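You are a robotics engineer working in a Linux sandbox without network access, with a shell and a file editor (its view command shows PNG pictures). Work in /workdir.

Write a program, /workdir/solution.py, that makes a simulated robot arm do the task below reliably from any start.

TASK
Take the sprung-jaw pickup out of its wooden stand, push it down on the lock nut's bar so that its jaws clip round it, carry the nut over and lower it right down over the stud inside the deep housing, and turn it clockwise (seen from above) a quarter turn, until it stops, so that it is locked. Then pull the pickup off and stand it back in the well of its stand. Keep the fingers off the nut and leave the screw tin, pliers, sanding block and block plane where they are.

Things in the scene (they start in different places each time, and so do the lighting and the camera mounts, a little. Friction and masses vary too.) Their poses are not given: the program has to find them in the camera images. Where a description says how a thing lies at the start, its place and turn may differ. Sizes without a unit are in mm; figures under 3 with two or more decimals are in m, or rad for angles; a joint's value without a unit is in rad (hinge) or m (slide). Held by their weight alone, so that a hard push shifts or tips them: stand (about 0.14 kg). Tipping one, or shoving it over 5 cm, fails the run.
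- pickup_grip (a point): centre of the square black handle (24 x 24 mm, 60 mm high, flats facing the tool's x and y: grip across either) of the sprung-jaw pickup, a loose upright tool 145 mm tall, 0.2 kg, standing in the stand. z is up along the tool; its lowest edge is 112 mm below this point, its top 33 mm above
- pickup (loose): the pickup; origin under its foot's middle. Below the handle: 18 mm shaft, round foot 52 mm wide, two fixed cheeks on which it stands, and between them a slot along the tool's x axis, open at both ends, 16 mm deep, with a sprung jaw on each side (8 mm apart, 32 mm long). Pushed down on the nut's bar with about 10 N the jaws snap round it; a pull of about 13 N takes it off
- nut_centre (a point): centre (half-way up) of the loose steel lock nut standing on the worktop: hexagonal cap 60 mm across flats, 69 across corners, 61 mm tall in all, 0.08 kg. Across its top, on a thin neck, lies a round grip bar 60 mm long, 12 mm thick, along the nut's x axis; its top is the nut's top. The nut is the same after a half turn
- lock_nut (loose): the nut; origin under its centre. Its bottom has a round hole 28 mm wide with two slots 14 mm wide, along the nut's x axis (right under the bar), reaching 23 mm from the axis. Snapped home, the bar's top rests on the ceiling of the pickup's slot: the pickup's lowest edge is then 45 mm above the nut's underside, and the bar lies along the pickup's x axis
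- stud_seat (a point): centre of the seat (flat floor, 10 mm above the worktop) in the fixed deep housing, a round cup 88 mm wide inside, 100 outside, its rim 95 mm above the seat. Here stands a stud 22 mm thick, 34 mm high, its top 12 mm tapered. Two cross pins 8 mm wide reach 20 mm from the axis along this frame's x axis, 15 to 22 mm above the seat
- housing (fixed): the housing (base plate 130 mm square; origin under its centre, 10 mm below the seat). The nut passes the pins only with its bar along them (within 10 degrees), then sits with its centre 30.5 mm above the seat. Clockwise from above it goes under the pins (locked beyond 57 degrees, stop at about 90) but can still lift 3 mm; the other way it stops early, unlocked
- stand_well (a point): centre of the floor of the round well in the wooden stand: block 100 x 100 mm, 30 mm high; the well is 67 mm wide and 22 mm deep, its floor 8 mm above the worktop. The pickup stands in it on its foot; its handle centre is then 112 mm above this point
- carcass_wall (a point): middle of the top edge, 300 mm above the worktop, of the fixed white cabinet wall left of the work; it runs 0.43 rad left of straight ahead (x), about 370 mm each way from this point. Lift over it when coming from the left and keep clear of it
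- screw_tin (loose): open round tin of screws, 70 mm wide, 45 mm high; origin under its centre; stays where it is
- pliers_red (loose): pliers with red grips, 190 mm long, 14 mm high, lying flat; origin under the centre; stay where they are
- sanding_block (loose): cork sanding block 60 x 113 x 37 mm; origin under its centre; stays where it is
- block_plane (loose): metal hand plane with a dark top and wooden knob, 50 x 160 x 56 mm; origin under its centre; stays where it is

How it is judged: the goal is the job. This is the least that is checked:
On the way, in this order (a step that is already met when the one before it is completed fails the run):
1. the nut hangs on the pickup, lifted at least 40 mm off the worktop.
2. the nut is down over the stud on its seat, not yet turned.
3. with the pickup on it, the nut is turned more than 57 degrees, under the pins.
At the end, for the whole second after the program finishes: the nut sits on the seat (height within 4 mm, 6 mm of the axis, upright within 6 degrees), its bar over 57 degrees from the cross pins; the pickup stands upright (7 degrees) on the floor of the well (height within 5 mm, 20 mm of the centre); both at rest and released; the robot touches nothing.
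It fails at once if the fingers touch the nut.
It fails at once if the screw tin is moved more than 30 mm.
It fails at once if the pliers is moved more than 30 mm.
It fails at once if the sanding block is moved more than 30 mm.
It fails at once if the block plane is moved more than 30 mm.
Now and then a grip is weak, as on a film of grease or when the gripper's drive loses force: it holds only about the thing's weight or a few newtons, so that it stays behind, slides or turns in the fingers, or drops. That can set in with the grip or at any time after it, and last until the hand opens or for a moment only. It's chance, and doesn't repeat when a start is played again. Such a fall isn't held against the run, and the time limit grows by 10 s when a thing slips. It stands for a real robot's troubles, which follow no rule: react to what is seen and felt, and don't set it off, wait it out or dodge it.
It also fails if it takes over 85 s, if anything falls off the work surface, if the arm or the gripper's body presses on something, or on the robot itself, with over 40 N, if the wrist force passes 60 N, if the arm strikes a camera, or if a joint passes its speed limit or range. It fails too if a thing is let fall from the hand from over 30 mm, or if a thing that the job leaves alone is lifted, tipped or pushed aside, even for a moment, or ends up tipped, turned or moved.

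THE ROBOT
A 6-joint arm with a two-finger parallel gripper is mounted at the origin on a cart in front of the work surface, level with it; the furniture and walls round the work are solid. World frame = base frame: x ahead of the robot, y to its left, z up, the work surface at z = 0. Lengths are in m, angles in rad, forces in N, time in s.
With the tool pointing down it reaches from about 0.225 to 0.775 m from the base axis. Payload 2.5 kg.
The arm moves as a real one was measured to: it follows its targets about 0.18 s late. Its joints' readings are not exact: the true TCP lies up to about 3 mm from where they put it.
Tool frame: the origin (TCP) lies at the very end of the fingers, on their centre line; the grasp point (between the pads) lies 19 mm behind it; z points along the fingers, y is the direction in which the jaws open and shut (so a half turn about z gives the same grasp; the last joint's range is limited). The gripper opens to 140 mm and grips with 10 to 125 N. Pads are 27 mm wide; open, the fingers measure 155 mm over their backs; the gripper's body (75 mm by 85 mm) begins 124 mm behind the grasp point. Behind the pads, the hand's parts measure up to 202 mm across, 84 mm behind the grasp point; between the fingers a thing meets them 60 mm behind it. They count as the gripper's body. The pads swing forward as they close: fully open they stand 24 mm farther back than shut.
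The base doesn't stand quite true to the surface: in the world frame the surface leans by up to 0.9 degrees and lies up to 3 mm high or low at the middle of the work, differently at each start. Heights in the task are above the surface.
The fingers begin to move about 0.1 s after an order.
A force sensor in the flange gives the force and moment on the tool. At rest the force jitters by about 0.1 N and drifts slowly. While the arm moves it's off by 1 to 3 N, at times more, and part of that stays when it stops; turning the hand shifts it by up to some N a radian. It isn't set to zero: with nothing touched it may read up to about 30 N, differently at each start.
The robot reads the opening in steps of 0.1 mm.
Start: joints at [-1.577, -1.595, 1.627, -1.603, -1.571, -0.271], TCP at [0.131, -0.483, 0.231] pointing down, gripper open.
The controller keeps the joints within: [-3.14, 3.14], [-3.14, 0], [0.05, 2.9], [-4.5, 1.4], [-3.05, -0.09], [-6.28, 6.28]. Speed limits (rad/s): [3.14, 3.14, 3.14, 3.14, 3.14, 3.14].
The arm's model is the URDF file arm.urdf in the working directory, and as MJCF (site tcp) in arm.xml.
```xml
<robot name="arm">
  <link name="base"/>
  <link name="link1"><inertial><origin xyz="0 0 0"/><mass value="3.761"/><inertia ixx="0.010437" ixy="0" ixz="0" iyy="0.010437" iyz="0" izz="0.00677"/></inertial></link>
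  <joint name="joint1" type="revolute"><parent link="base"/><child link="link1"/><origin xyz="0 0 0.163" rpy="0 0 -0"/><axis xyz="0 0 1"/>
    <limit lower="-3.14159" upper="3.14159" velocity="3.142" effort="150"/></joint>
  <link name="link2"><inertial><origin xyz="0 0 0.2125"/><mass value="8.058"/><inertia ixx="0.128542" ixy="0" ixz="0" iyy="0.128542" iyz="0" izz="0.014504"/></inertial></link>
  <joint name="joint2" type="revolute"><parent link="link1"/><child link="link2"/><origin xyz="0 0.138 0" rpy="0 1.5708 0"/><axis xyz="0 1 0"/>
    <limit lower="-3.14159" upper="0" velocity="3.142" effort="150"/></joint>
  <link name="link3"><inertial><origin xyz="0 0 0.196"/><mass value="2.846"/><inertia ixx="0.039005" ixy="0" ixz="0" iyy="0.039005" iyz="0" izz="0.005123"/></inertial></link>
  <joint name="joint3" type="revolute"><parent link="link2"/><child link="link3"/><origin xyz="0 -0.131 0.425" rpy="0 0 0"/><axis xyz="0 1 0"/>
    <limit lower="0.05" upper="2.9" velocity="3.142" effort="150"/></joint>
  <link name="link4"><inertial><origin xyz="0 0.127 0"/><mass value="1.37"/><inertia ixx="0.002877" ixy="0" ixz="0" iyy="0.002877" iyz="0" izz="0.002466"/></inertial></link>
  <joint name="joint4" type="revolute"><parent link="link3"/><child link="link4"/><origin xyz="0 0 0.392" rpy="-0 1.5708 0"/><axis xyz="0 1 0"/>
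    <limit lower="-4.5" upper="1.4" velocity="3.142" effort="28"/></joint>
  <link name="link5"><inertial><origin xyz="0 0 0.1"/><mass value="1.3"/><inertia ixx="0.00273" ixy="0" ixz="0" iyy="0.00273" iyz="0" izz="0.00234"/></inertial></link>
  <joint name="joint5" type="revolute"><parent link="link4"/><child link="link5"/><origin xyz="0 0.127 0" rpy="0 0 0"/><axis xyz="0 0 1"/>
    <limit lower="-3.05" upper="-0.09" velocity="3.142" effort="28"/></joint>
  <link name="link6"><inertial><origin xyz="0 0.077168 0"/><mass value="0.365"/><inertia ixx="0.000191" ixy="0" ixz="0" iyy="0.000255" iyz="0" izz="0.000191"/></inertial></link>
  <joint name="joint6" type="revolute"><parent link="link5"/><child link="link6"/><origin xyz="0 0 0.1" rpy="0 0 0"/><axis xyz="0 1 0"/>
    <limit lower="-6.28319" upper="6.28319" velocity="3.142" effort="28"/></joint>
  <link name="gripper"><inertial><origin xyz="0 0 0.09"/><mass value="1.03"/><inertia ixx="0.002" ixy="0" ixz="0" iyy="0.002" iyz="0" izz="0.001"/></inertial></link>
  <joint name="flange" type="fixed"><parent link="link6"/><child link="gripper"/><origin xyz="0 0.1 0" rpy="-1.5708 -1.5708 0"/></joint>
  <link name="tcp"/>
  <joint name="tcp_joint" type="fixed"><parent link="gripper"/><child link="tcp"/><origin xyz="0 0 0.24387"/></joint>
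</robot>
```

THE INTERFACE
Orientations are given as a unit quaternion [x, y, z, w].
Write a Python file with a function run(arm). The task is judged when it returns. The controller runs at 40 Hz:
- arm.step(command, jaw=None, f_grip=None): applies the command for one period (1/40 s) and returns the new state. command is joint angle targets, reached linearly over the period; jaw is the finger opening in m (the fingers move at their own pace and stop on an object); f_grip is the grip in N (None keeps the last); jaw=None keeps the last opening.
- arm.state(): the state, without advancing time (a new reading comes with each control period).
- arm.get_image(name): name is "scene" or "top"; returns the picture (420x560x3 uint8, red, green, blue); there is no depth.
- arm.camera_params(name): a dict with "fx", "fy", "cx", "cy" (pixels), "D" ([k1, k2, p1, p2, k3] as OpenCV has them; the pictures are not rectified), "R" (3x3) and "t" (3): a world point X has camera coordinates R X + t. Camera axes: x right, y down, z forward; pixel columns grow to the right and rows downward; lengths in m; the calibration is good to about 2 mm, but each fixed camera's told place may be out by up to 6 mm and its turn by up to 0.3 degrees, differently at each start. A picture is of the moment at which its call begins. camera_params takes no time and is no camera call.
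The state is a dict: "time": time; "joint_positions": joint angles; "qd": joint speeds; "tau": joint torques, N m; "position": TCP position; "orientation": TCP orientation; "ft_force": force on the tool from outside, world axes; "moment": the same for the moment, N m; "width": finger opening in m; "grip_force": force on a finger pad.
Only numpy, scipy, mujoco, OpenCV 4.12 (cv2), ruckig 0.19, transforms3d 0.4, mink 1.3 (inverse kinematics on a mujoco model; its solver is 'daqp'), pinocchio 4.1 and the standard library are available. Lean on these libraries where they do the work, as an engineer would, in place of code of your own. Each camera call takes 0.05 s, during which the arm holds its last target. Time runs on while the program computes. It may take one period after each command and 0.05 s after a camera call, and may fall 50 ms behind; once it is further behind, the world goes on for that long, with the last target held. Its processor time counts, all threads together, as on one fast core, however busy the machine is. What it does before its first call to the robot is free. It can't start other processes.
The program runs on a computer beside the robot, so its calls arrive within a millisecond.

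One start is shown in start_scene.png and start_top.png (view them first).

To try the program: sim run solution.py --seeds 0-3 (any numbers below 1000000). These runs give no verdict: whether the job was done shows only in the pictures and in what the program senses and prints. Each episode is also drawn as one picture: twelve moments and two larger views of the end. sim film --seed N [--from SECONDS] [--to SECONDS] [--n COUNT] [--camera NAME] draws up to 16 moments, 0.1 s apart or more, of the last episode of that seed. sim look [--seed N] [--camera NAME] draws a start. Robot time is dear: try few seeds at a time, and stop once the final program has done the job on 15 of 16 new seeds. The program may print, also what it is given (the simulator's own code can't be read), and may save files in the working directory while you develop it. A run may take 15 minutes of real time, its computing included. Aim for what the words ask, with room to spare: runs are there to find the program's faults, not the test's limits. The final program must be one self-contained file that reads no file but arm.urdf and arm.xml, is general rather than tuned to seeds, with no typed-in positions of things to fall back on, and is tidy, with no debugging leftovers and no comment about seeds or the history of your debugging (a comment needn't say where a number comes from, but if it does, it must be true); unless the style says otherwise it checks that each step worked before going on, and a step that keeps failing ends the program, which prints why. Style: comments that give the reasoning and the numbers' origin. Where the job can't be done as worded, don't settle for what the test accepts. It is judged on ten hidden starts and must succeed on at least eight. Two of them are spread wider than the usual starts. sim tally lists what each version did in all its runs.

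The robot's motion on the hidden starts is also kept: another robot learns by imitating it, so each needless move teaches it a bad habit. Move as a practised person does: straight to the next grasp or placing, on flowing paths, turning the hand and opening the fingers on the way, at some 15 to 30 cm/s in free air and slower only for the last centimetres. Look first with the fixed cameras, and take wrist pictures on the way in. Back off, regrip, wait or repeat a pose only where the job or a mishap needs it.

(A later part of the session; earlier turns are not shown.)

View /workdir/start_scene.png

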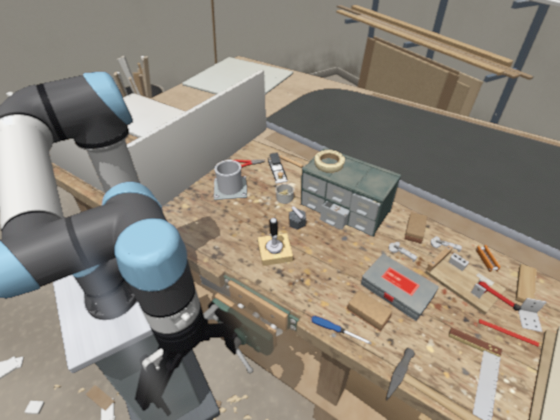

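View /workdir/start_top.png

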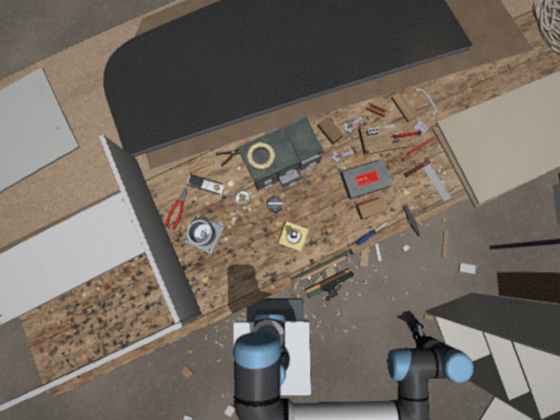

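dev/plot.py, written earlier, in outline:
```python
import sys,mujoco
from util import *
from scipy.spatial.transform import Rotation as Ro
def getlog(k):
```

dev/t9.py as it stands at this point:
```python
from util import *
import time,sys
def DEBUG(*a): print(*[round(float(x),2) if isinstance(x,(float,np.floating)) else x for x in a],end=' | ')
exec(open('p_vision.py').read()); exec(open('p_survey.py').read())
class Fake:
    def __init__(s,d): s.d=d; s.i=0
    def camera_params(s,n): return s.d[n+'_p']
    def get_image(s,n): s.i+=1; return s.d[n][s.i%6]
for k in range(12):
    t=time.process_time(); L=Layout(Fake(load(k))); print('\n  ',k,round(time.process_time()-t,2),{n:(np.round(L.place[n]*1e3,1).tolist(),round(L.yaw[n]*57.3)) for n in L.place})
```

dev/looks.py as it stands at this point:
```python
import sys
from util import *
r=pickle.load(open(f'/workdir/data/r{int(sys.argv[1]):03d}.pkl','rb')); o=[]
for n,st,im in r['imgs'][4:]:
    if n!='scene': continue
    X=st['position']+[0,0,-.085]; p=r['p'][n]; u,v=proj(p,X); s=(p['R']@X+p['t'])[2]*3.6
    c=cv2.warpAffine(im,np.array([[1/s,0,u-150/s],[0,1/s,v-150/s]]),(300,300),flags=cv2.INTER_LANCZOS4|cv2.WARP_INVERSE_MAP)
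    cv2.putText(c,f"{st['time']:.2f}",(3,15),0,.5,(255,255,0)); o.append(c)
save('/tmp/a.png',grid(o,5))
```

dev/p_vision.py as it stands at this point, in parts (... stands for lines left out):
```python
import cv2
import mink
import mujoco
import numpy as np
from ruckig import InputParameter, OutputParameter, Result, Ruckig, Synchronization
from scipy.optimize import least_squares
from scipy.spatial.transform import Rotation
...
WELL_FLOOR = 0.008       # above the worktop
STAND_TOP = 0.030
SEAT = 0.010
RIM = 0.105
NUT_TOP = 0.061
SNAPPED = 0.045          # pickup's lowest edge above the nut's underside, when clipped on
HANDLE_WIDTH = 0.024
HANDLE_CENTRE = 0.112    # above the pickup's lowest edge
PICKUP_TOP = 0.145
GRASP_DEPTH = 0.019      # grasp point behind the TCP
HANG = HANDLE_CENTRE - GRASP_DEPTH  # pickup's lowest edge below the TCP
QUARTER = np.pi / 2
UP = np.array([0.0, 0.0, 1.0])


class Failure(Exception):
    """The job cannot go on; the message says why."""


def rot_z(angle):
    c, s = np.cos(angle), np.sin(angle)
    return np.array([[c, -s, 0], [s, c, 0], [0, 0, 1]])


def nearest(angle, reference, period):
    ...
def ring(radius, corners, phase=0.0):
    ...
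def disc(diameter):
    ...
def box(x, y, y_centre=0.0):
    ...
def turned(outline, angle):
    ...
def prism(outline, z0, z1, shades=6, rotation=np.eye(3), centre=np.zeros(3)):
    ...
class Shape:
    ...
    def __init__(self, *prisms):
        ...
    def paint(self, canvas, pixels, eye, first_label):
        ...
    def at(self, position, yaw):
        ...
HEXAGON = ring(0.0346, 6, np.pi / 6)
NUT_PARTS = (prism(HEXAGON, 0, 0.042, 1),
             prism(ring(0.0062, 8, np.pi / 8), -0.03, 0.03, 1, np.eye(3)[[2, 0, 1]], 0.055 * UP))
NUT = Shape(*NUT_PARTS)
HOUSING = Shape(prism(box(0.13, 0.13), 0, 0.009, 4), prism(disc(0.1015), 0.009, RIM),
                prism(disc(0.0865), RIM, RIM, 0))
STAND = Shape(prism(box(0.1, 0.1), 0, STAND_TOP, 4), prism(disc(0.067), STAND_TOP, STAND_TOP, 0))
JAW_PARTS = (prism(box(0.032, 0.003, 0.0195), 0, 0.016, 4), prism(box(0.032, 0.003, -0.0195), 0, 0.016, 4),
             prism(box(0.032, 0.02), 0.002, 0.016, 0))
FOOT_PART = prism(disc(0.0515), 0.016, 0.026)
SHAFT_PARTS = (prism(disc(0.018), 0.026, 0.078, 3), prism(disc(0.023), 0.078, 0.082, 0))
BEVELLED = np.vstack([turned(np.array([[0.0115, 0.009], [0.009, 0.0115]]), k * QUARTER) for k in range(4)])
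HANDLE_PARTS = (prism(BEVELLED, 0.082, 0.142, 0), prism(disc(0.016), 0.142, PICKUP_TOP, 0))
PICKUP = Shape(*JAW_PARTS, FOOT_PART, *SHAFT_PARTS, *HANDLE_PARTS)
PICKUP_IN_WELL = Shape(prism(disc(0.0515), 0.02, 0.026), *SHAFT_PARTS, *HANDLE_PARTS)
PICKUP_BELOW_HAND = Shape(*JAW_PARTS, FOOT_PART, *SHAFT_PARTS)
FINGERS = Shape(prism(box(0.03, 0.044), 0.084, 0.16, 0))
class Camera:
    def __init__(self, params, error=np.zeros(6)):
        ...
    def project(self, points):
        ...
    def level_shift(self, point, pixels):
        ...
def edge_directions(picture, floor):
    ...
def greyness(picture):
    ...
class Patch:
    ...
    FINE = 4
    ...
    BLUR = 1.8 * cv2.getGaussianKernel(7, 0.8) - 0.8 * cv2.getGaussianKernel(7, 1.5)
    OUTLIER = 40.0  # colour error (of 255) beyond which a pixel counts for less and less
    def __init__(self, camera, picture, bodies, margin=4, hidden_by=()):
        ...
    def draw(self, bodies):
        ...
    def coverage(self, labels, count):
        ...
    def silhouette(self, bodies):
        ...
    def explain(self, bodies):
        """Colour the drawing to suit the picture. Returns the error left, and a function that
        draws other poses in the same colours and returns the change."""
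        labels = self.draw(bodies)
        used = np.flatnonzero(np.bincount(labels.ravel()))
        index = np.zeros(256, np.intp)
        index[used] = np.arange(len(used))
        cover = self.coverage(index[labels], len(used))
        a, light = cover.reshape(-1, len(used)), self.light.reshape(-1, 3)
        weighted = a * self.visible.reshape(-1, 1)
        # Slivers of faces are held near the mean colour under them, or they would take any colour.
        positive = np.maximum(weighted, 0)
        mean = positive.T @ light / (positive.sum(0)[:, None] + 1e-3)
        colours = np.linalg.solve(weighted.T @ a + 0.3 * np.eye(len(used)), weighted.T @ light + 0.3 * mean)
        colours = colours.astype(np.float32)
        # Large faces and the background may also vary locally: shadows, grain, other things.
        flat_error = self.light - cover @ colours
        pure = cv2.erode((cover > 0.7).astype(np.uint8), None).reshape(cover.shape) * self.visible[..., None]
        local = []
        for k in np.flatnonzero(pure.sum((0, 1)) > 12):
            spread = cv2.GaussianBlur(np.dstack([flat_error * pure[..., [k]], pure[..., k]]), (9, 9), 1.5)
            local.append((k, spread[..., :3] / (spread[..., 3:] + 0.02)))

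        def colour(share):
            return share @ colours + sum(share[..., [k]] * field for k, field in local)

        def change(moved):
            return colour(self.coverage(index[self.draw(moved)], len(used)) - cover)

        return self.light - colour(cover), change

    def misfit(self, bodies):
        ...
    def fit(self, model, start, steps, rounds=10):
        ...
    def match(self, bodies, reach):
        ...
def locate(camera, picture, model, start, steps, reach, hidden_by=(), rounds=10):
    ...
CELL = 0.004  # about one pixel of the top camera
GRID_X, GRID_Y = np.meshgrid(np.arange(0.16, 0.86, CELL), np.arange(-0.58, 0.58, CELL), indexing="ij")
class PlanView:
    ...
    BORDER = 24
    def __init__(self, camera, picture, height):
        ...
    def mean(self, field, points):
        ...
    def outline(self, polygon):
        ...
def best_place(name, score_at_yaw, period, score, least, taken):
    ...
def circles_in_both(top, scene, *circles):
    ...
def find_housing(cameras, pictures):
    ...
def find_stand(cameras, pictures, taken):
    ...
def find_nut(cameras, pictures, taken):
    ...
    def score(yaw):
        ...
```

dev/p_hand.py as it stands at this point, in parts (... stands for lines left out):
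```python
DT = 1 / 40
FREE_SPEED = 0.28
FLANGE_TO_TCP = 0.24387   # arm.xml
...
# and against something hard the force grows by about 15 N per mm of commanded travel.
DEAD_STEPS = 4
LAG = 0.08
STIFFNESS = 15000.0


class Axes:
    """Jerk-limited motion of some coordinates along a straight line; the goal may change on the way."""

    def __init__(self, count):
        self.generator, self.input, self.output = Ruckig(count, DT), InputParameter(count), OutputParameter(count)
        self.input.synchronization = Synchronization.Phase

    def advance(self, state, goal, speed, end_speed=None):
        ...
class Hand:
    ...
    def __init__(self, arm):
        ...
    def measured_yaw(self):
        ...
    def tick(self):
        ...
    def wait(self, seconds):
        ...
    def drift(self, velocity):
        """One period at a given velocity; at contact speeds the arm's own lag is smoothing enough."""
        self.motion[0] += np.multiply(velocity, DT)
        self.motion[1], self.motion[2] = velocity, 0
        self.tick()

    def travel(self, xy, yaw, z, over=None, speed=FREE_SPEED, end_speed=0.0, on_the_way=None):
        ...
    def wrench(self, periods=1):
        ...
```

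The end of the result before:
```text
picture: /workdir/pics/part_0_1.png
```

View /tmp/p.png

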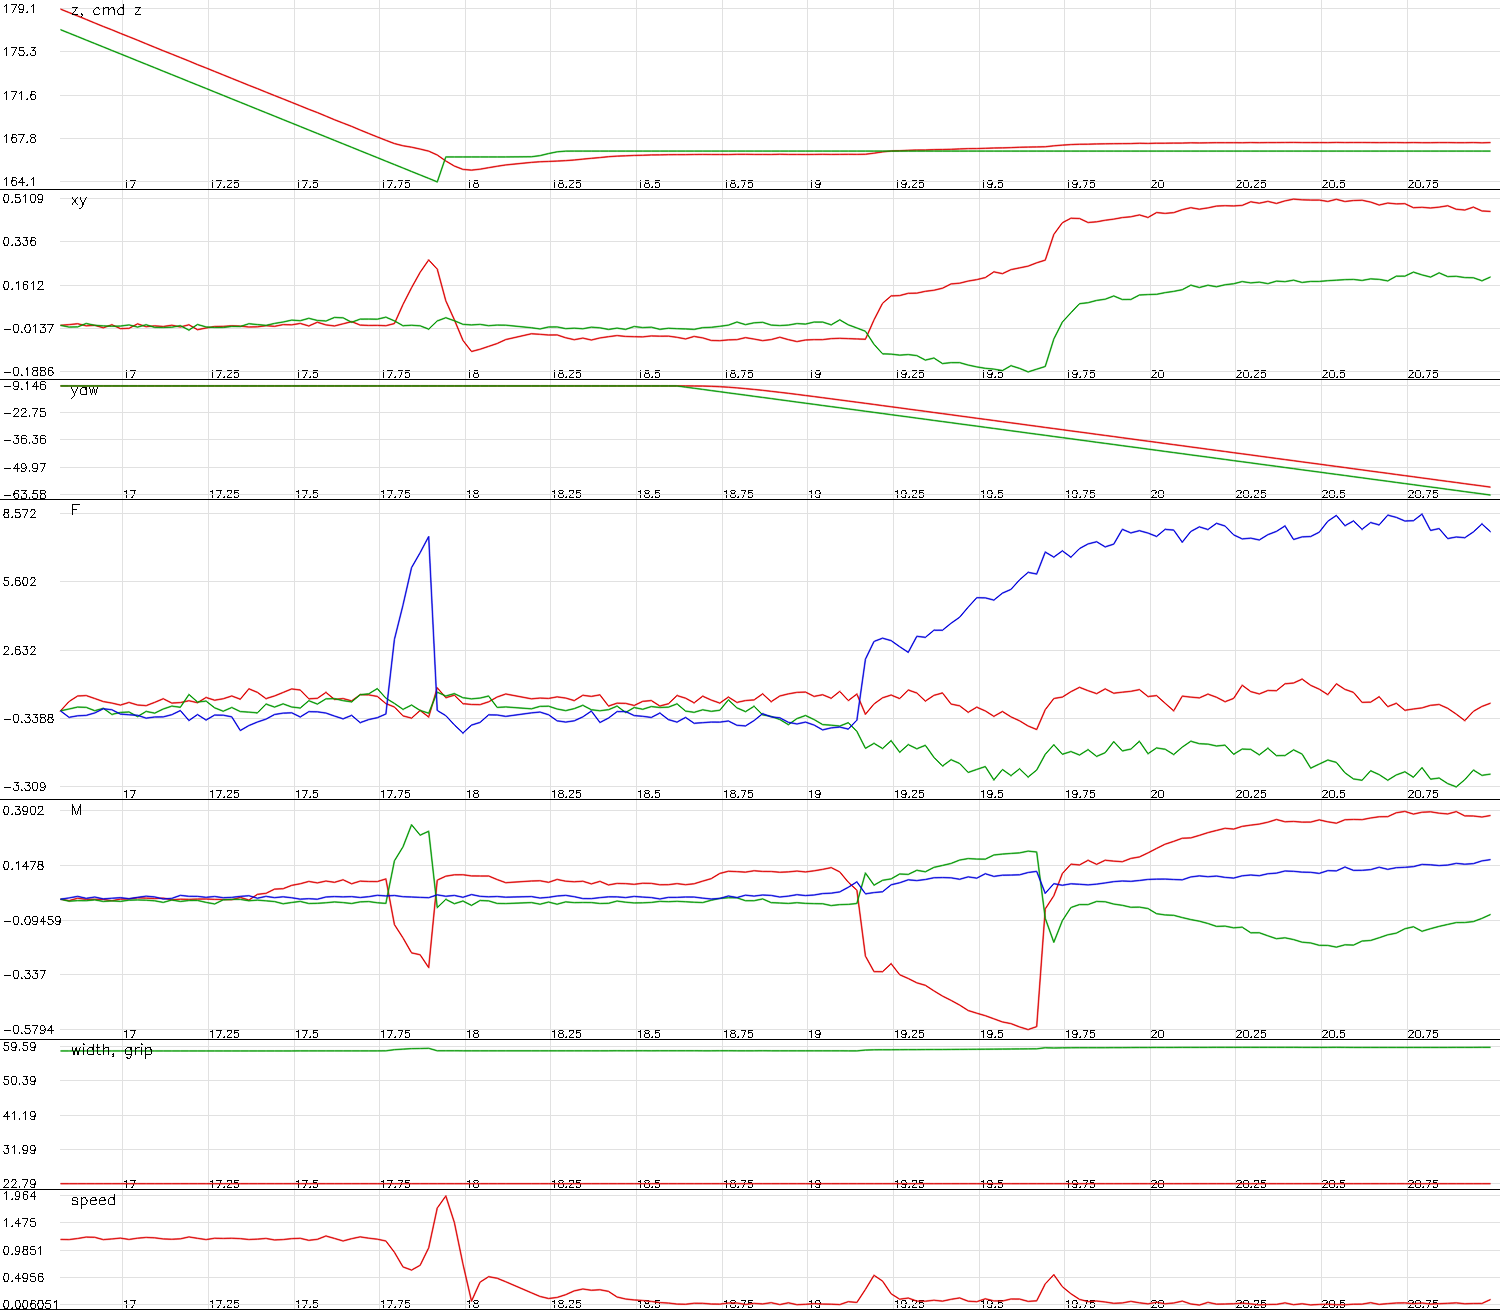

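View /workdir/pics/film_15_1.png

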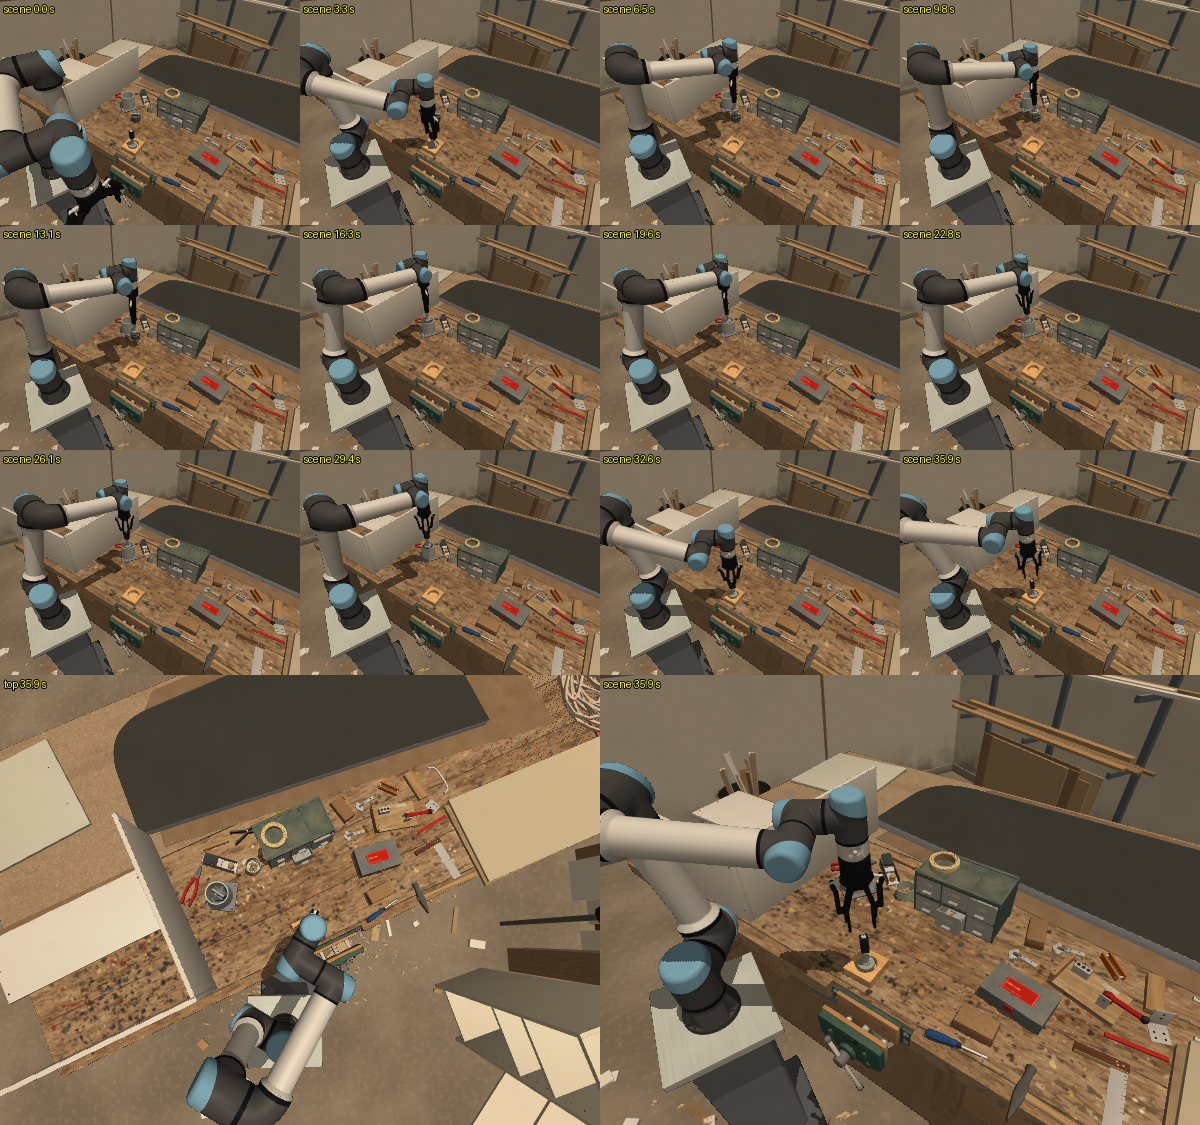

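```bash
cd /workdir/dev; export OPENBLAS_NUM_THREADS=1; cat > t12.py <<'E'
from plot import *
def DEBUG(*a): pass
exec(open('p_vision.py').read()); exec(open('p_survey.py').read())
r,L=getlog(1); np.set_printoptions(suppress=True,precision=1)
class Fake:
    i=0
    def camera_params(s,n): return r['p'][n]
    def get_image(s,n): s.i+=1; return r['imgs'][s.i-1][2]
lay=Layout(Fake()); cam=lay.cameras['scene']
for i,(n,st,im) in enumerate(r['imgs'][4:]):
    if i in(4,9,10,11,13): continue
    nut=5<=i<=8; y=np.interp(st['time'],L['t'],L['yaw']); out=[]
    for dl in (0,.0125,.025,.0375,.05):
        tcp=np.array([np.interp(st['time']+dl,L['t'],L['p'][:,k]) for k in range(3)]); foot=tcp+[0,.003,-HANG]
        model=lambda p:([NUT.at([*p[:2],foot[2]-SNAPPED],y)] if nut else [])+[PICKUP_BELOW_HAND.at([*p[:2],foot[2]],y)]
        p,s,_=locate(cam,im,model,foot[:2],[.001,.001],4,[FINGERS.at(foot,y)],12); out.append((p-tcp[:2])*1e3)
    j=np.searchsorted(L['t'],st['time']-1e-6)
    print(round(st['time'],2),(L['p'][j]-L['p'][j-1])*40e3,*out)
E
python3 t12.py
```

```text
4.52 [ 0.1 -0.  58.7] [-1.9  2.7] [-2.1  2.2] [-2.2  1.8] [-2.2  1.6] [-2.5  1.2]
4.97 [-0.3  0.3  0.4] [-1.4  2.7] [-1.4  2.8] [-1.5  2.6] [-1.5  2.7] [-1.7  2.4]
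6.52 [  9.9  18.5 -36.6] [-1.2  3.1] [-2.   2.3] [-1.5  2.9] [-1.9  2.5] [-0.9  3.9]
6.97 [0.5 0.2 0.1] [-2.2  3.4] [-2.2  2.6] [-2.2  2.6] [-2.   3.7] [-2.3  2.5]
12.22 [ 0.1  0.3 59.5] [0.4 5.4] [2.3 8.6] [2.  8.3] [-1.8  2.6] [-2.1  1.8]
12.67 [-0.4  0.1 -0.2] [-1.1  3.8] [-0.9  4.4] [-1.   4.2] [-0.7  4.6] [-0.8  4.4]
14.19 [  4.6  42.3 -31.8] [1.9 6.5] [2.1 6.6] [2.2 6.6] [2.5 6.9] [2.4 6.4]
14.64 [ 0.2 -0.3  0.4] [1.7 6.1] [1.6 5.6] [1.7 6. ] [1.4 5.2] [1.4 5.2]
31.24 [ -1.7   0.8 -86.2] [-0.8  4.8] [-0.6  5.3] [-0.2  5.8] [0.2 6.3] [0.7 6.8]
```

```bash
cd /workdir/dev; export OPENBLAS_NUM_THREADS=1; cat >> util.py <<'E'
def overlay(pa,items,W=330,H=400,s=2):
    lab=pa.draw(items); lab=cv2.resize(lab,None,fx=s,fy=s,interpolation=cv2.INTER_NEAREST)
    big=cv2.resize(pa.picture,lab.shape[::-1],interpolation=cv2.INTER_CUBIC)*(0.5+0.5*cv2.resize(pa.visible,lab.shape[::-1]))[...,None]
    big[cv2.morphologyEx(lab,cv2.MORPH_GRADIENT,np.ones((2,2),np.uint8))>0]=(255,0,0)
    c=np.zeros((H,W,3),np.float32); h,w=min(H,big.shape[0]),min(W,big.shape[1]); c[:h,:w]=big[:h,:w]; return c
E
cat > t13.py <<'E'
exec(open('t12.py').read().split('for i,')[0]); o=[];o2=[]
for i,(n,st,im) in enumerate(r['imgs'][4:]):
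    if i not in(1,3,4,6,8,12): continue
    nut=4<=i<=8; y=np.interp(st['time'],L['t'],L['yaw']); tcp=st['position']; foot=tcp+[0,.003,-HANG]
    model=lambda p:([NUT.at([*p[:2],foot[2]-SNAPPED],y)] if nut else [])+[PICKUP_BELOW_HAND.at([*p[:2],foot[2]],y)]
    p,s,pa=locate(cam,im,model,foot[:2],[.001,.001],4,[FINGERS.at(foot,y)],12); o.append(overlay(pa,model(p),270)); o2.append(overlay(pa,[],270))
    print(i,(p-tcp[:2])*1e3,np.array([pa.misfit(model(p+np.array([.36,.93])*d*1e-3)) for d in range(-6,7)]))
save('/tmp/a.png',grid(o+o2,6))
E
python3 t13.py
```

View /tmp/a.png

```text
1 [-1.4  2.7] [212.3 201.1 185.8 167.2 154.8 149.4 144.7 144.  149.3 159.1 164.5 172.8
 178.3]
3 [-2.2  3.4] [132.1 160.8 167.2 162.9 152.1  95.9 155.4 157.2 160.9 165.3 165.5 109.3
 170.2]
4 [-1.2  4.3] [191.4 170.6 199.1 191.  183.4 180.  120.2 179.8 177.  183.1 191.1 199.7
 207. ]
6 [-1.1  3.8] [227.7 259.7 252.2 241.4 238.4 174.3 234.  234.2 235.1 240.6 183.4 250.1
 253.1]
8 [1.7 6.1] [215.4 212.9 208.7 205.8 202.  197.7 199.2 198.8 200.9 200.8 203.1 204.6
 204.8]
12 [-0.8  4.8] [281.8 258.1 239.6 217.7 200.9 186.5 185.1 193.2 201.4 220.2 230.7 238.
 239.5]
```

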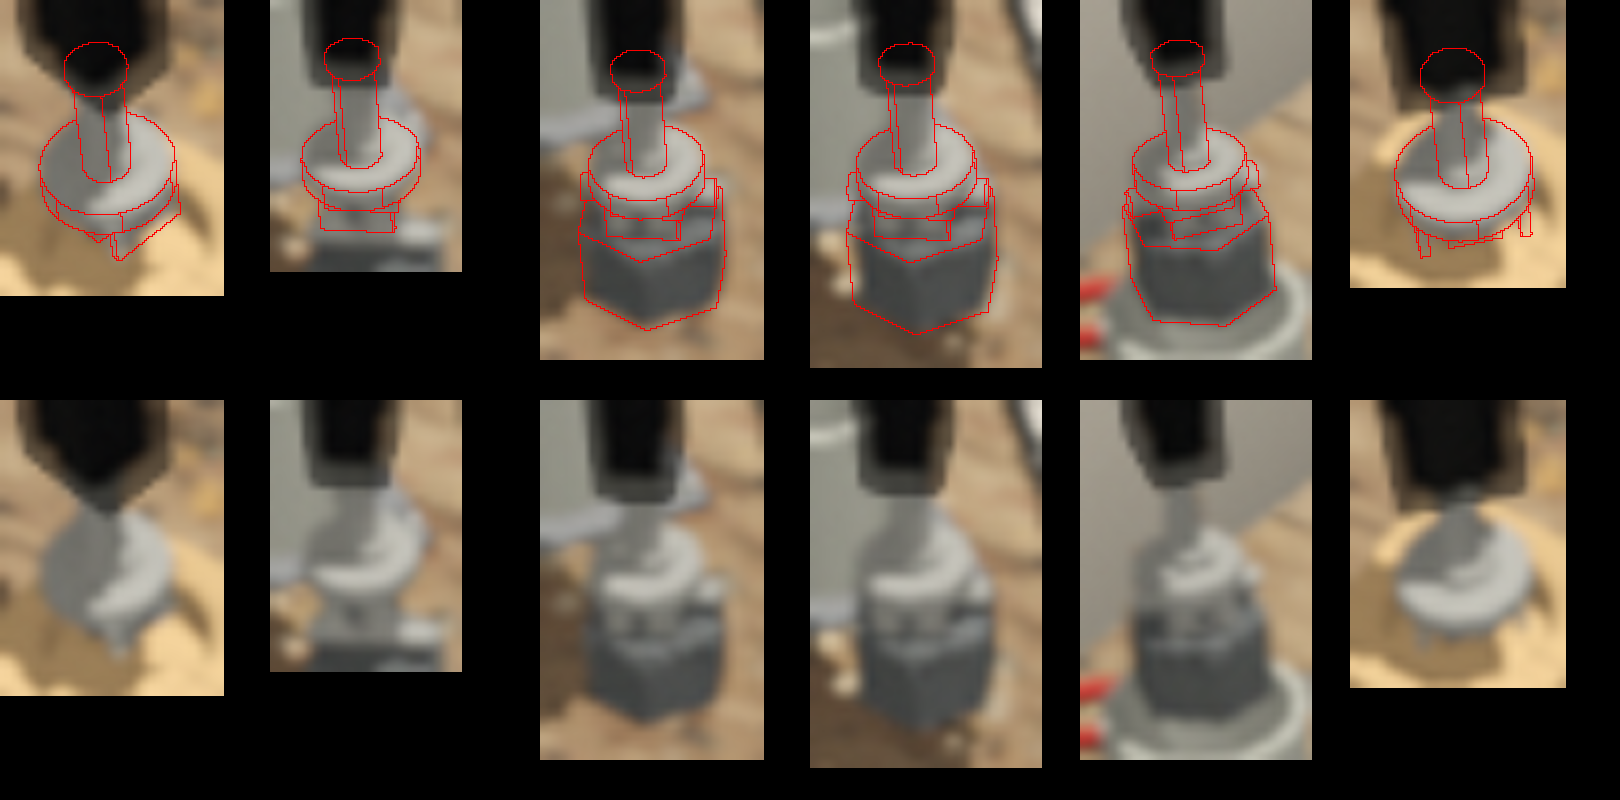

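```bash
cd /workdir/dev; python3 - <<'E'
s=open('p_vision.py').read()
s=s.replace("pure.sum((0, 1)) > 12","pure.sum((0, 1)) > 1")
s=s.replace('''def rot_z(angle):''','''class Mishap(Exception):
    """A step went wrong in a way that a look and another try may mend."""


class Dropped(Mishap):
    """The fingers have shut on nothing."""


def rot_z(angle):''')
open('p_vision.py','w').write(s)
E
cat > p_hand.py <<'E'


# ---------------------------------------------------------------- moving the hand
DT = 1 / 40
FREE_SPEED = 0.28
OPEN = 0.064              # leaves 15 mm each side of the handle even across its corners
GRIP = 50.0
FLANGE_TO_TCP = 0.24387   # arm.xml
# Measured on this arm: its 0.18 s of lateness is a dead time followed by a first-order lag. Against
# something hard the force grows by 9 to 15 N per mm, so each mm/s of speed adds about 1.3 N to the
# peak before a stop takes effect; the speeds near contact follow from that.
DEAD_STEPS = 4
LAG = 0.08


class Axes:
    """Jerk-limited motion of some coordinates along a straight line; the goal may change on the way."""

    def __init__(self, count):
        self.generator, self.input, self.output = Ruckig(count, DT), InputParameter(count), OutputParameter(count)
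        self.input.synchronization = Synchronization.Phase

    def advance(self, motion, goal, limits, end_speed=0.0):
        """Move `motion` (rows: position, speed, acceleration) on by a period. True once at the goal."""
        i, o = self.input, self.output
        i.current_position, i.current_velocity, i.current_acceleration = motion.tolist()
        i.target_position, i.target_velocity = goal, [end_speed] * len(goal)
        i.max_velocity, i.max_acceleration, i.max_jerk = limits
        result = self.generator.update(i, o)
        motion[:] = o.new_position, o.new_velocity, o.new_acceleration
        return result == Result.Finished


class Hand:
    """The gripper, pointing down, commanded by x, y, yaw and z."""

    def __init__(self, arm):
        self.arm = arm
        self.state = arm.state()
        model = mujoco.MjModel.from_xml_path("arm.xml")
        self.joints = mink.Configuration(model, np.array(self.state["joint_positions"]))
        self.task = mink.FrameTask("tcp", "site", position_cost=1.0, orientation_cost=0.3, lm_damping=1e-3)
        # Two solver steps make one period, so this allows 2.4 of the joints' 3.14 rad/s.
        self.limits = [mink.ConfigurationLimit(model),
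                       mink.VelocityLimit(model, {f"joint{k}": 1.2 for k in range(1, 7)})]
        self.motion = np.zeros((3, 4))  # commanded pose, speed and acceleration
        self.motion[0] = *self.position[:2], self.measured_yaw(), self.position[2]
        self.level, self.vertical = Axes(3), Axes(1)
        self.jaw, self.holding = OPEN, False
        self.wrenches = deque(maxlen=20)
        self.heights = deque([self.z] * DEAD_STEPS)
        self.free_z = self.z  # where the hand would be by now if nothing were in its way

    xy = property(lambda self: self.motion[0, :2].copy())
    yaw = property(lambda self: self.motion[0, 2])
    z = property(lambda self: self.motion[0, 3])
    position = property(lambda self: np.array(self.state["position"]))

    def measured_yaw(self):
        x_axis = Rotation.from_quat(self.state["orientation"]).apply([1, 0, 0])
        return np.arctan2(x_axis[1], x_axis[0])

    def wrench(self, periods=1):
        """Force and moment, averaged. The sensor is not zeroed, so only changes mean anything."""
        return np.mean(list(self.wrenches)[-periods:], 0)

    def tick(self):
        rotation = mink.SO3.from_matrix(rot_z(self.yaw) @ np.diag([1.0, -1.0, -1.0]))
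        self.task.set_target(mink.SE3.from_rotation_and_translation(rotation, np.r_[self.xy, self.z]))
        for _ in range(2):
            velocity = mink.solve_ik(self.joints, [self.task], DT, "daqp", 1e-9, limits=self.limits)
            self.joints.integrate_inplace(velocity, DT)
        self.state = self.arm.step(self.joints.q, jaw=self.jaw, f_grip=GRIP)
        self.wrenches.append(np.r_[self.state["ft_force"], self.state["moment"]])
        self.heights.append(self.z)
        self.free_z += (self.heights.popleft() - self.free_z) * DT / (LAG + DT)
        if self.holding and self.state["width"] < HANDLE_WIDTH - 0.005:
            self.holding = False
            raise Dropped("the pickup slid out of the fingers")

    def drift(self, velocity):
        """One period at a given velocity; at contact speeds the arm's own lag is smoothing enough."""
        self.motion[0] += np.multiply(velocity, DT)
        self.motion[1], self.motion[2] = velocity, 0
        self.tick()

    def wait(self, seconds):
        for _ in range(round(seconds / DT)):
            self.drift(np.zeros(4))

    def travel(self, xy, yaw, z, over=None, speed=FREE_SPEED, end_speed=0.0):
        """Go to a pose in one sweep: to the height `over`, across, and down, with the corners rounded.

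        `end_speed` is the vertical speed on arrival, so that the next move follows without a stop.
        """
        start, crossing = self.motion[0, :3].tolist(), over is None
        way = np.abs(xy - self.xy) + 1e-4
        share = np.maximum(way / np.linalg.norm(way), 0.2)  # limits are per axis, `speed` is along the line
        level_limits = [*(share * speed), 1.6], [*(share * 1.0), 5.0], [*(share * 6.0), 30.0]
        vertical_limits = [min(speed, 0.22)], [1.0], [6.0]
        arrived = False
        while True:
            # Setting off sideways is gradual: the first mm takes longer than rising 30 mm does.
            crossing = crossing or self.z > over - 0.04
            left = np.linalg.norm(xy - self.xy) + 0.03 * abs(yaw - self.yaw)
            landing = over is None or (crossing and left < 0.015)
            there = self.level.advance(self.motion[:, :3], [*xy, yaw] if crossing else start, level_limits)
            if landing:
                arrived = self.vertical.advance(self.motion[:, 3:], [z], vertical_limits, end_speed)
            else:
                self.vertical.advance(self.motion[:, 3:], [over], vertical_limits)
            self.tick()
            if arrived and (there or end_speed):
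                return

    def rise(self, z, speed=FREE_SPEED, end_speed=0.0):
        self.travel(self.xy, self.yaw, z, speed=speed, end_speed=end_speed)

    @staticmethod
    def give_way(change, reach, dead_band):
        """Level velocity that yields to a sideways push on a point `reach` below the TCP.

        The push is read from the moment, whose noise (0.01 N m) is a tenth of the force's at this lever.
        The speed is capped so that, with the arm's lateness, hunting stays under 1 mm.
        """
        push = np.array([-change[4], change[3]]) / (FLANGE_TO_TCP + reach)
        size = np.linalg.norm(push) + 1e-9
        beyond = max(size - dead_band, 0)
        return push / size * (min(0.03 * beyond, 0.003) + min(0.001 * beyond, 0.006))

    def press(self, z_end, reach, rule):
        """Feel the way down, yielding sideways. `rule(z)` gives the speed, and the force at which to stop.

        Returns the TCP's height at that force, or None if `z_end` came first.
        """
        zero = self.wrench(2)
        while self.z > z_end:
            change = self.wrench() - zero
            speed, limit = rule(self.z)
            if change[2] > limit:
                self.motion[0, 3] = self.free_z  # take back the travel the arm has yet to make
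                return self.position[2]
            if abs(change[2]) < 1.5 and np.abs(change[3:5]).max() < 0.1:
                zero[2] += 0.1 * change[2]  # untouched: follow the force's drift
            self.drift([*self.give_way(change, reach, 0.12), 0, -speed * np.clip(1.3 - change[2] / limit, 0.3, 1)])
        return None
E
cat > p_job.py <<'E'


# ---------------------------------------------------------------- where the held pickup is
class Foot:
    """Kalman filter for the place of the held pickup's foot, in the cameras' frame.

    The state is the shift from the arm's frame to the cameras' (x, y, z; z includes how deep the
    handle sits in the fingers) and the tool's offset along and across the pads, which turns with the hand.
    """

    def __init__(self, hand):
        self.hand = hand
        self.x = np.zeros(5)
        self.covariance = np.diag([0.0035, 0.0035, 0, 0, 0]) ** 2  # what the two-camera fit leaves
        self.last = None

    @staticmethod
    def jacobian(yaw):
        return np.c_[np.eye(3), rot_z(yaw)[:, :2]]

    def offset(self, yaw):
        """From the TCP to the foot."""
        return self.jacobian(yaw) @ self.x - HANG * UP

    def place(self):
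        return self.hand.position + self.offset(self.hand.measured_yaw())

    def tcp_for(self, place, yaw):
        return place - self.offset(yaw)

    def doubt(self, spreads):
        self.covariance += np.diag(np.square(spreads))

    def observe(self, directions, place, noise):
        """The foot is at `place` as far as the rows of `directions` can tell."""
        # Errors of the arm and the cameras change by roughly 0.5 mm per 100 mm travelled.
        self.doubt(np.r_[np.full(3, 0.005 * np.linalg.norm(self.hand.position - self.last)), 0, 0])
        self.last = self.hand.position
        h = directions @ self.jacobian(self.hand.measured_yaw())
        gain = self.covariance @ h.T @ np.linalg.inv(h @ self.covariance @ h.T + noise ** 2 * np.eye(len(h)))
        self.x += gain @ directions @ (place - self.place())
        self.covariance -= gain @ h @ self.covariance

    def gripped(self, place):
        """Closing, the fingers centre the tool between them but leave it as it stands along the pads."""
        self.x[2:], self.covariance[2:], self.covariance[:, 2:] = 0, 0, 0
        self.doubt([0, 0, 0.01, 0.005, 0.0007])
        self.last = self.hand.position
        self.observe(rot_z(self.hand.yaw).T[[0, 2]], place, 0.001)


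# ---------------------------------------------------------------- the job
MARGIN = 0.016   # carried things pass this far above obstacles
SLID = 0.006     # the handle has slid in the fingers if it is this far from where it was


class Job:
    def __init__(self, arm):
        self.arm = arm
        self.layout = Layout(arm)
        self.hand = Hand(arm)
        self.foot = Foot(self.hand)
        self.camera = self.layout.cameras["scene"]
        place, yaw = self.layout.place, self.layout.yaw
        self.well, self.seat = place["stand"] + WELL_FLOOR * UP, place["housing"] + SEAT * UP
        self.nut, self.nut_yaw, self.pin_yaw = place["nut"], yaw["nut"], yaw["housing"]
        self.rest = place["pickup"] + WELL_FLOOR * UP  # where the foot last stood on something
        self.rest_yaw = nearest(yaw["pickup"], 0, QUARTER)
        self.slot = None  # angle from the hand's x axis to the slot, 0 or a quarter turn; None until seen
        self.clipped = self.seated = self.locked = self.done = False
        DEBUG(place, yaw)

    def run(self):
        failures = Counter()
        while not self.done:
            step = self.next_step()
            try:
                DEBUG(round(self.hand.state["time"], 2), step.__name__)
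                step()
            except Mishap as mishap:
                print(f"{step.__name__}: {mishap}")
                failures[step] += 1
                if failures[step] > 3:
                    raise Failure(f"{step.__name__} keeps failing: {mishap}") from None
                if isinstance(mishap, Dropped):
                    raise Failure("dropped")

    def next_step(self):
        if not self.hand.holding:
            return self.grasp
        if self.locked:
            return self.pull_off if self.clipped else self.put_back
        if self.seated:
            return self.turn
        return self.insert if self.clipped else self.clip_on

    # ------------------------------------------------------------ looking at the hand
    def snapshot(self):
        self.hand.state = self.arm.state()
        return self.arm.get_image("scene")

    def slide(self, picture):
        """How far the handle has slid down, from where its black gives way to the bright shaft."""
        foot = self.foot.place()
        towards = self.camera.centre - foot
        drop = towards[2] / np.linalg.norm(towards[:2])  # what is nearer to the camera appears lower
        heights = np.arange(0.11, 0.0, -0.001)
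        pixels = self.camera.project(foot + np.outer(heights, UP)).astype(np.float32)
        grey = cv2.remap(picture[..., 1].astype(np.float32), pixels[None], None, cv2.INTER_LINEAR)[0]
        black = grey[:25].min()
        first = np.argmax((grey > black + 45) & (heights < 0.095))
        slide = 0.082 - 0.012 * drop - heights[first]
        DEBUG('slide', round(slide * 1e3, 1), black, grey[first + 8 if first < 100 else first])
        return slide

    def sight(self, picture):
        """Correct the foot's place from a picture of what hangs below the fingers."""
        foot, yaw = self.foot.place(), self.hand.measured_yaw()

        def fit(slot):
            def model(p):
                nut = [NUT.at([*p, foot[2] - SNAPPED], yaw + slot)] if self.clipped else []
                return nut + [PICKUP_BELOW_HAND.at([*p, foot[2]], yaw + slot)]

            p, score, patch = locate(self.camera, picture, model, foot[:2], [0.001, 0.001], 3,
                                     [FINGERS.at(foot, yaw)], 6)
            return p, score, patch.misfit(model(p))

        xy, score, _ = fit(self.slot or 0.0)
        ray = foot - self.camera.centre
        DEBUG('sight', np.round((xy - foot[:2]) * 1e3, 1), score)
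        self.foot.observe(np.c_[np.eye(2), -ray[:2] / ray[2]], np.r_[xy, foot[2]], 0.001)
        DEBUG('  state', np.round(self.foot.x * 1e3, 1))

    # ------------------------------------------------------------ moves shared by the steps
    def height_for(self, foot_z):
        return foot_z - self.foot.offset(0)[2]

    def carry(self, place, yaw, over=None, speed=FREE_SPEED, end_speed=0.0):
        """Take the foot to `place`, crossing with it at the height `over`."""
        tcp = self.foot.tcp_for(place, yaw)
        over = None if over is None else self.height_for(over)
        self.hand.travel(tcp[:2], yaw, tcp[2], over, speed, end_speed)

    def crossing_height(self, goal):
        """Foot height that clears the nut and the tools lying about (all lower), and the housing if in the way."""
        start = self.foot.place()[:2]
        path = np.linspace(start, goal[:2], 30)
        if np.linalg.norm(path - self.seat[:2], axis=1).min() < 0.09:
            return self.seat[2] - SEAT + RIM + MARGIN
        return goal[2] + NUT_TOP + MARGIN

    def lift_off(self, height):
        """Lift straight up from `rest`, and look whether the pickup came along."""
        self.hand.rise(self.hand.z + height, 0.12, end_speed=0.06)
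        picture = self.snapshot()
        self.slide(picture)
        self.sight(picture)

    # ------------------------------------------------------------ the steps
    def grasp(self):
        hand = self.hand
        hand.jaw = OPEN
        hand.travel(self.rest[:2] - self.foot.x[:2], self.rest_yaw, self.rest[2] + HANG,
                    over=self.rest[2] + PICKUP_TOP + 0.025)
        hand.wait(0.1)  # the fingers start 0.1 s after the order, by when the arm has arrived
        hand.jaw = 0.0
        for _ in range(30):
            hand.wait(DT)
            if hand.state["grip_force"] > 0.8 * GRIP:
                break
        hand.wait(2 * DT)
        DEBUG('width', hand.state["width"] * 1e3, hand.state["grip_force"])
        if abs(hand.state["width"] - HANDLE_WIDTH) > 0.003:
            raise Failure("missed")
        hand.holding = True
        self.foot.gripped(self.rest)

    def clip_on(self):
        hand = self.hand
        self.lift_off(0.045)
        self.slot = 0.0
        yaw = nearest(self.nut_yaw - self.slot, hand.yaw, np.pi)
        self.carry(self.nut + (NUT_TOP + 0.012) * UP, yaw, self.crossing_height(self.nut))
        picture = self.snapshot()
        self.slide(picture)
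        self.sight(picture)
        self.carry(self.nut + (NUT_TOP - 0.002) * UP, yaw, speed=0.05, end_speed=-0.015)
        home = self.height_for(self.nut[2] + SNAPPED)
        z = hand.press(home - 0.034, HANG, lambda z: (0.015, 20) if abs(z - home) > 0.004 else (0.008, 10))
        DEBUG('snap', (z - home) * 1e3)
        if z is None or abs(z - home) > SLID:
            raise Failure("no snap")
        self.foot.observe(UP[None], self.nut + SNAPPED * UP, 0.0005)
        self.clipped = True

    def insert(self):
        hand = self.hand
        self.lift_off(0.045)
        yaw = nearest(self.pin_yaw - self.slot, hand.yaw, np.pi)
        on_seat = self.seat + SNAPPED * UP
        self.carry(on_seat + (RIM - SEAT + 0.008) * UP, yaw, on_seat[2] + RIM - SEAT + MARGIN)
        picture = self.snapshot()
        self.slide(picture)
        self.sight(picture)
        self.carry(on_seat + 0.038 * UP, yaw, speed=0.15, end_speed=-0.015)
        home = self.height_for(on_seat[2])
        z = hand.press(home - 0.008, HANG + SNAPPED,
                       lambda z: (0.015, 16) if z > home + 0.016 else (0.025, 10) if z > home + 0.005 else (0.008, 5))
        DEBUG('seat', (z - home) * 1e3, 'moved', np.round((hand.xy - self.foot.tcp_for(on_seat, yaw)[:2]) * 1e3, 1))
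        if z is None or abs(z - home) > SLID:
            raise Failure("not seated")
        self.foot.observe(UP[None], on_seat, 0.0005)
        self.seated = True

    def turn(self):
        hand = self.hand
        start, z = hand.yaw, self.height_for(self.seat[2] + SNAPPED) + 0.001
        hand.rise(z)
        hand.wait(0.1)
        zero = hand.wrench(2)
        speed = 0.0
        while start - hand.yaw < np.radians(105):
            angle = start - hand.yaw
            speed = min(speed + 4.0 * DT, 1.2, np.sqrt(0.2 ** 2 + 2 * 3.0 * max(np.radians(80) - angle, 0)))
            change = hand.wrench() - zero
            if change[5] > 0.3:
                break
            zero[5] += 0.05 * change[5]
            swing = (self.foot.offset(hand.yaw) - self.foot.offset(hand.yaw - speed * DT))[:2] / DT
            hand.drift([*(swing + hand.give_way(change, HANG + SNAPPED, 0.8)), -speed, 0])
        stop = nearest(hand.measured_yaw(), hand.yaw, 2 * np.pi)
        DEBUG('turned', np.degrees(start - stop), np.degrees(start - hand.yaw))
        hand.travel(hand.xy, stop + 0.02, hand.z)
        self.locked = True

    def pull_off(self):
        hand = self.hand
        zero, start, pull = hand.wrench(3), hand.z, 0.0
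        while hand.z < start + 0.022:
            hand.drift([*hand.give_way(hand.wrench() - zero, HANG, 1.0), 0, 0.03])
            pull = max(pull, zero[2] - hand.wrench()[2])
        DEBUG('pull', pull)
        self.slide(self.snapshot())
        self.clipped = False

    def put_back(self):
        hand = self.hand
        self.carry(self.well + (STAND_TOP - WELL_FLOOR + 0.02) * UP, hand.yaw, self.crossing_height(self.well - WELL_FLOOR * UP), end_speed=-0.05)
        picture = self.snapshot()
        self.slide(picture)
        self.sight(picture)
        self.carry(self.well + (STAND_TOP - WELL_FLOOR + 0.002) * UP, hand.yaw, speed=0.08, end_speed=-0.03)
        home = self.height_for(self.well[2])
        z = hand.press(home - 0.008, HANG, lambda z: (0.03, 5) if z > home + 0.004 else (0.01, 3))
        DEBUG('well', (z - home) * 1e3)
        hand.holding, hand.jaw = False, OPEN
        hand.wait(0.15)
        hand.rise(hand.z + 0.075)
        hand.wait(0.15)
        self.arm.get_image("scene"); self.arm.get_image("top")
        self.done = True


def run(arm):
    try:
        Job(arm).run()
    except Failure as failure:
        print(f"Stopped: {failure}")
E
cat > build.sh <<'E'
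cd /workdir/dev
{ cat p_head.py; cat p_vision.py p_survey.py p_hand.py p_job.py; } > full.py
cat full.py dbg.py rec.py > try.py
E
printf 'from collections import Counter, deque\n\n' > p_head.py; sh build.sh; cd ..; sim run dev/try.py --seeds 0-2
```

```text
seed 0: ran (26.27 s, 0.74 s of it while the program computed)
  peaks (forces smoothed over 0.04 s; joint_speed as a share of its limit): {'wrist_N': 14.32, 'joint_speed': 0.41}
  printed:
    housing 2.673 1.313
    stand 1.525 0.994
    nut 2.78 2.076
    top scores 0.57 0.598 0.382
    scene scores 0.584 0.412 0.571
    adjust 10.9 [ 0.3  4.7 10.9] 1.6
    pins [4.63 1.63] [1.57 1.06]
    {'housing': array([ 0.48350832, -0.12314745, -0.00248943]), 'stand': array([0.588362  , 0.25256811, 0.00210874]), 'pickup': array([0.59289913, 0.25434142, 0.00214957]), 'nut': array([ 0.4919545 ,  0.04736541, -0.00058776])} {'housing': np.float64(0.30653509277993285), 'stand': np.float64(-0.4890391660656742), 'pickup': np.float64(0.0), 'nut': np.float64(-0.16897340160635851)}
    0.88 grasp
    width 23.088 48.564
    5.41 clip_on
    slide -3.2 52.914 132.141
    sight [1.3 2.4] 0.257
      state [0.1 1.7 0.2 0.3 0.1]
    slide -2.0 55.0 135.807
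    sight [-3.4 -0.4] 0.398
      state [-1.5  2.  -0.6 -0.  -0. ]
    snap 0.481
    9.13 insert
    slide -3.0 55.036 138.156
    sight [-0.   0.4] 0.46
      state [-1.3  2.5 -1.  -0.1  0. ]
    slide 0.1 59.844 138.151
    sight [ 0.3 -1.6] 0.51
      state [ 0.2  1.9 -1.2 -1.4 -0. ]
    seat 0.426 moved [0. 0.]
    14.61 turn
    turned 103.029 105.02
    19.03 pull_off
    pull 13.237
    slide -3.3 54.127 131.814
    19.78 put_back
    slide -4.9 54.094 134.74
    sight [4.  3.8] 0.284
      state [ 3.2  2.5 -0.4 -3.1  0.1]
    well -0.214
    log 3
seed 1: ran (25.16 s, 0.71 s of it while the program computed)
  peaks (forces smoothed over 0.04 s; joint_speed as a share of its limit): {'wrist_N': 21.46, 'joint_speed': 0.5}
  printed:
    housing 2.327 1.126
    stand 1.814 1.09
    nut 2.638 2.225
    top scores 0.45 0.746 0.489
    scene scores 0.474 0.493 0.58
    adjust 2.8 [-0.2  0.6 -0.3] 0.4
    pins [4.05 2.47] [2.   0.55]
    {'housing': array([ 5.90800000e-01,  2.74597460e-01, -1.82706737e-04]), 'stand': array([ 4.33524514e-01, -9.91227421e-02, -1.57577646e-04]), 'pickup': array([ 4.31536121e-01, -9.82453090e-02, -1.59086164e-04]), 'nut': array([ 5.65068144e-01,  1.12406633e-01, -1.45656484e-04])} {'housing': np.float64(-0.16475117506446235), 'stand': np.float64(0.4401382483838172), 'pickup': np.float64(0.2617993877991494), 'nut': np.float64(-0.6388571180358951)}
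    0.76 grasp
    width 22.94 48.483
    3.91 clip_on
    slide -6.7 20.125 113.955
    sight [-1.9  2.6] 0.445
      state [-0.9  2.6 -0.3 -0.4  0.1]
    slide -6.6 22.043 125.0
    sight [-1.5  0.8] 0.421
      state [-1.4  3.3 -0.5 -0.9 -0.1]
    snap -2.411
    8.18 insert
    slide -6.6 21.0 122.531
    sight [0.8 1.3] 0.409
      state [-2.4  2.4  1.6 -0.2 -0.1]
    slide -5.2 20.234 125.265
    sight [2.5 0.5] 0.615
      state [-1.5  2.5  2.1  0.2 -0.2]
    seat -0.086 moved [-0.2 -0.1]
    13.72 turn
    turned 103.026 105.02
    18.12 pull_off
    pull 20.16
    slide -5.1 32.07 122.067
    18.88 put_back
    slide -7.3 32.464 162.408
    sight [0.7 1.1] 0.466
      state [-1.   2.9  2.5 -0.1 -0.3]
    well 2.762
    log 2
seed 2: ran (26.55 s, 0.5 s of it while the program computed)
  peaks (forces smoothed over 0.04 s; joint_speed as a share of its limit): {'wrist_N': 10.71, 'joint_speed': 0.41}
  printed:
    housing 2.663 1.13
    stand 1.643 0.962
    nut 2.725 2.117
    top scores 0.501 0.647 0.401
    scene scores 0.574 0.509 0.395
    adjust 10.4 [ 0.   4.1 10.2] 1.1
    pins [1.27 4.49] [4.14 0.47]
    {'housing': array([ 0.5321024 , -0.19668329, -0.00287685]), 'stand': array([0.49744534, 0.30067996, 0.00207052]), 'pickup': array([0.49907622, 0.30113118, 0.00208186]), 'nut': array([ 0.62273978, -0.06650461, -0.00117073])} {'housing': np.float64(-0.6124337165246604), 'stand': np.float64(-0.3916887478179869), 'pickup': np.float64(-0.5235987755982988), 'nut': np.float64(0.5792573107459982)}
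    0.7 grasp
    width 22.94 48.645
    5.2 clip_on
    slide -5.1 19.379 125.954
    sight [-17.3  -4.2] 0.189
      state [-7.7 -8.8  0.2 -4.2 -0.5]
    slide -17.4 29.024 128.438
    sight [ 9.6 12.2] 0.359
      state [-6.4 -3.3  4.7  0.9 -1. ]
    snap 4.346
    9.12 insert
    slide -5.4 27.242 128.875
    sight [0.6 0.9] 0.478
      state [-5.6 -0.3  0.6  2.5 -1.2]
    slide -8.5 21.547 137.077
    sight [-2.9  7.8] 0.461
      state [-3.6  3.7  1.1 -1.9 -1.6]
    seat 0.841 moved [0. 0.]
    14.7 turn
    turned 103.028 105.02
    19.1 pull_off
    pull 8.006
    slide -0.1 27.67 127.911
    19.85 put_back
    slide -1.8 28.173 128.459
    sight [ 5.8 -0.1] 0.243
      state [ 1.   2.9  0.7 -3.1 -1.4]
    well 0.718
    log 4
seed 0 drawn, picture: /workdir/pics/film_18_0.png
seed 1 drawn, picture: /workdir/pics/film_18_1.png
seed 2 drawn, picture: /workdir/pics/film_18_2.png
3 run
```

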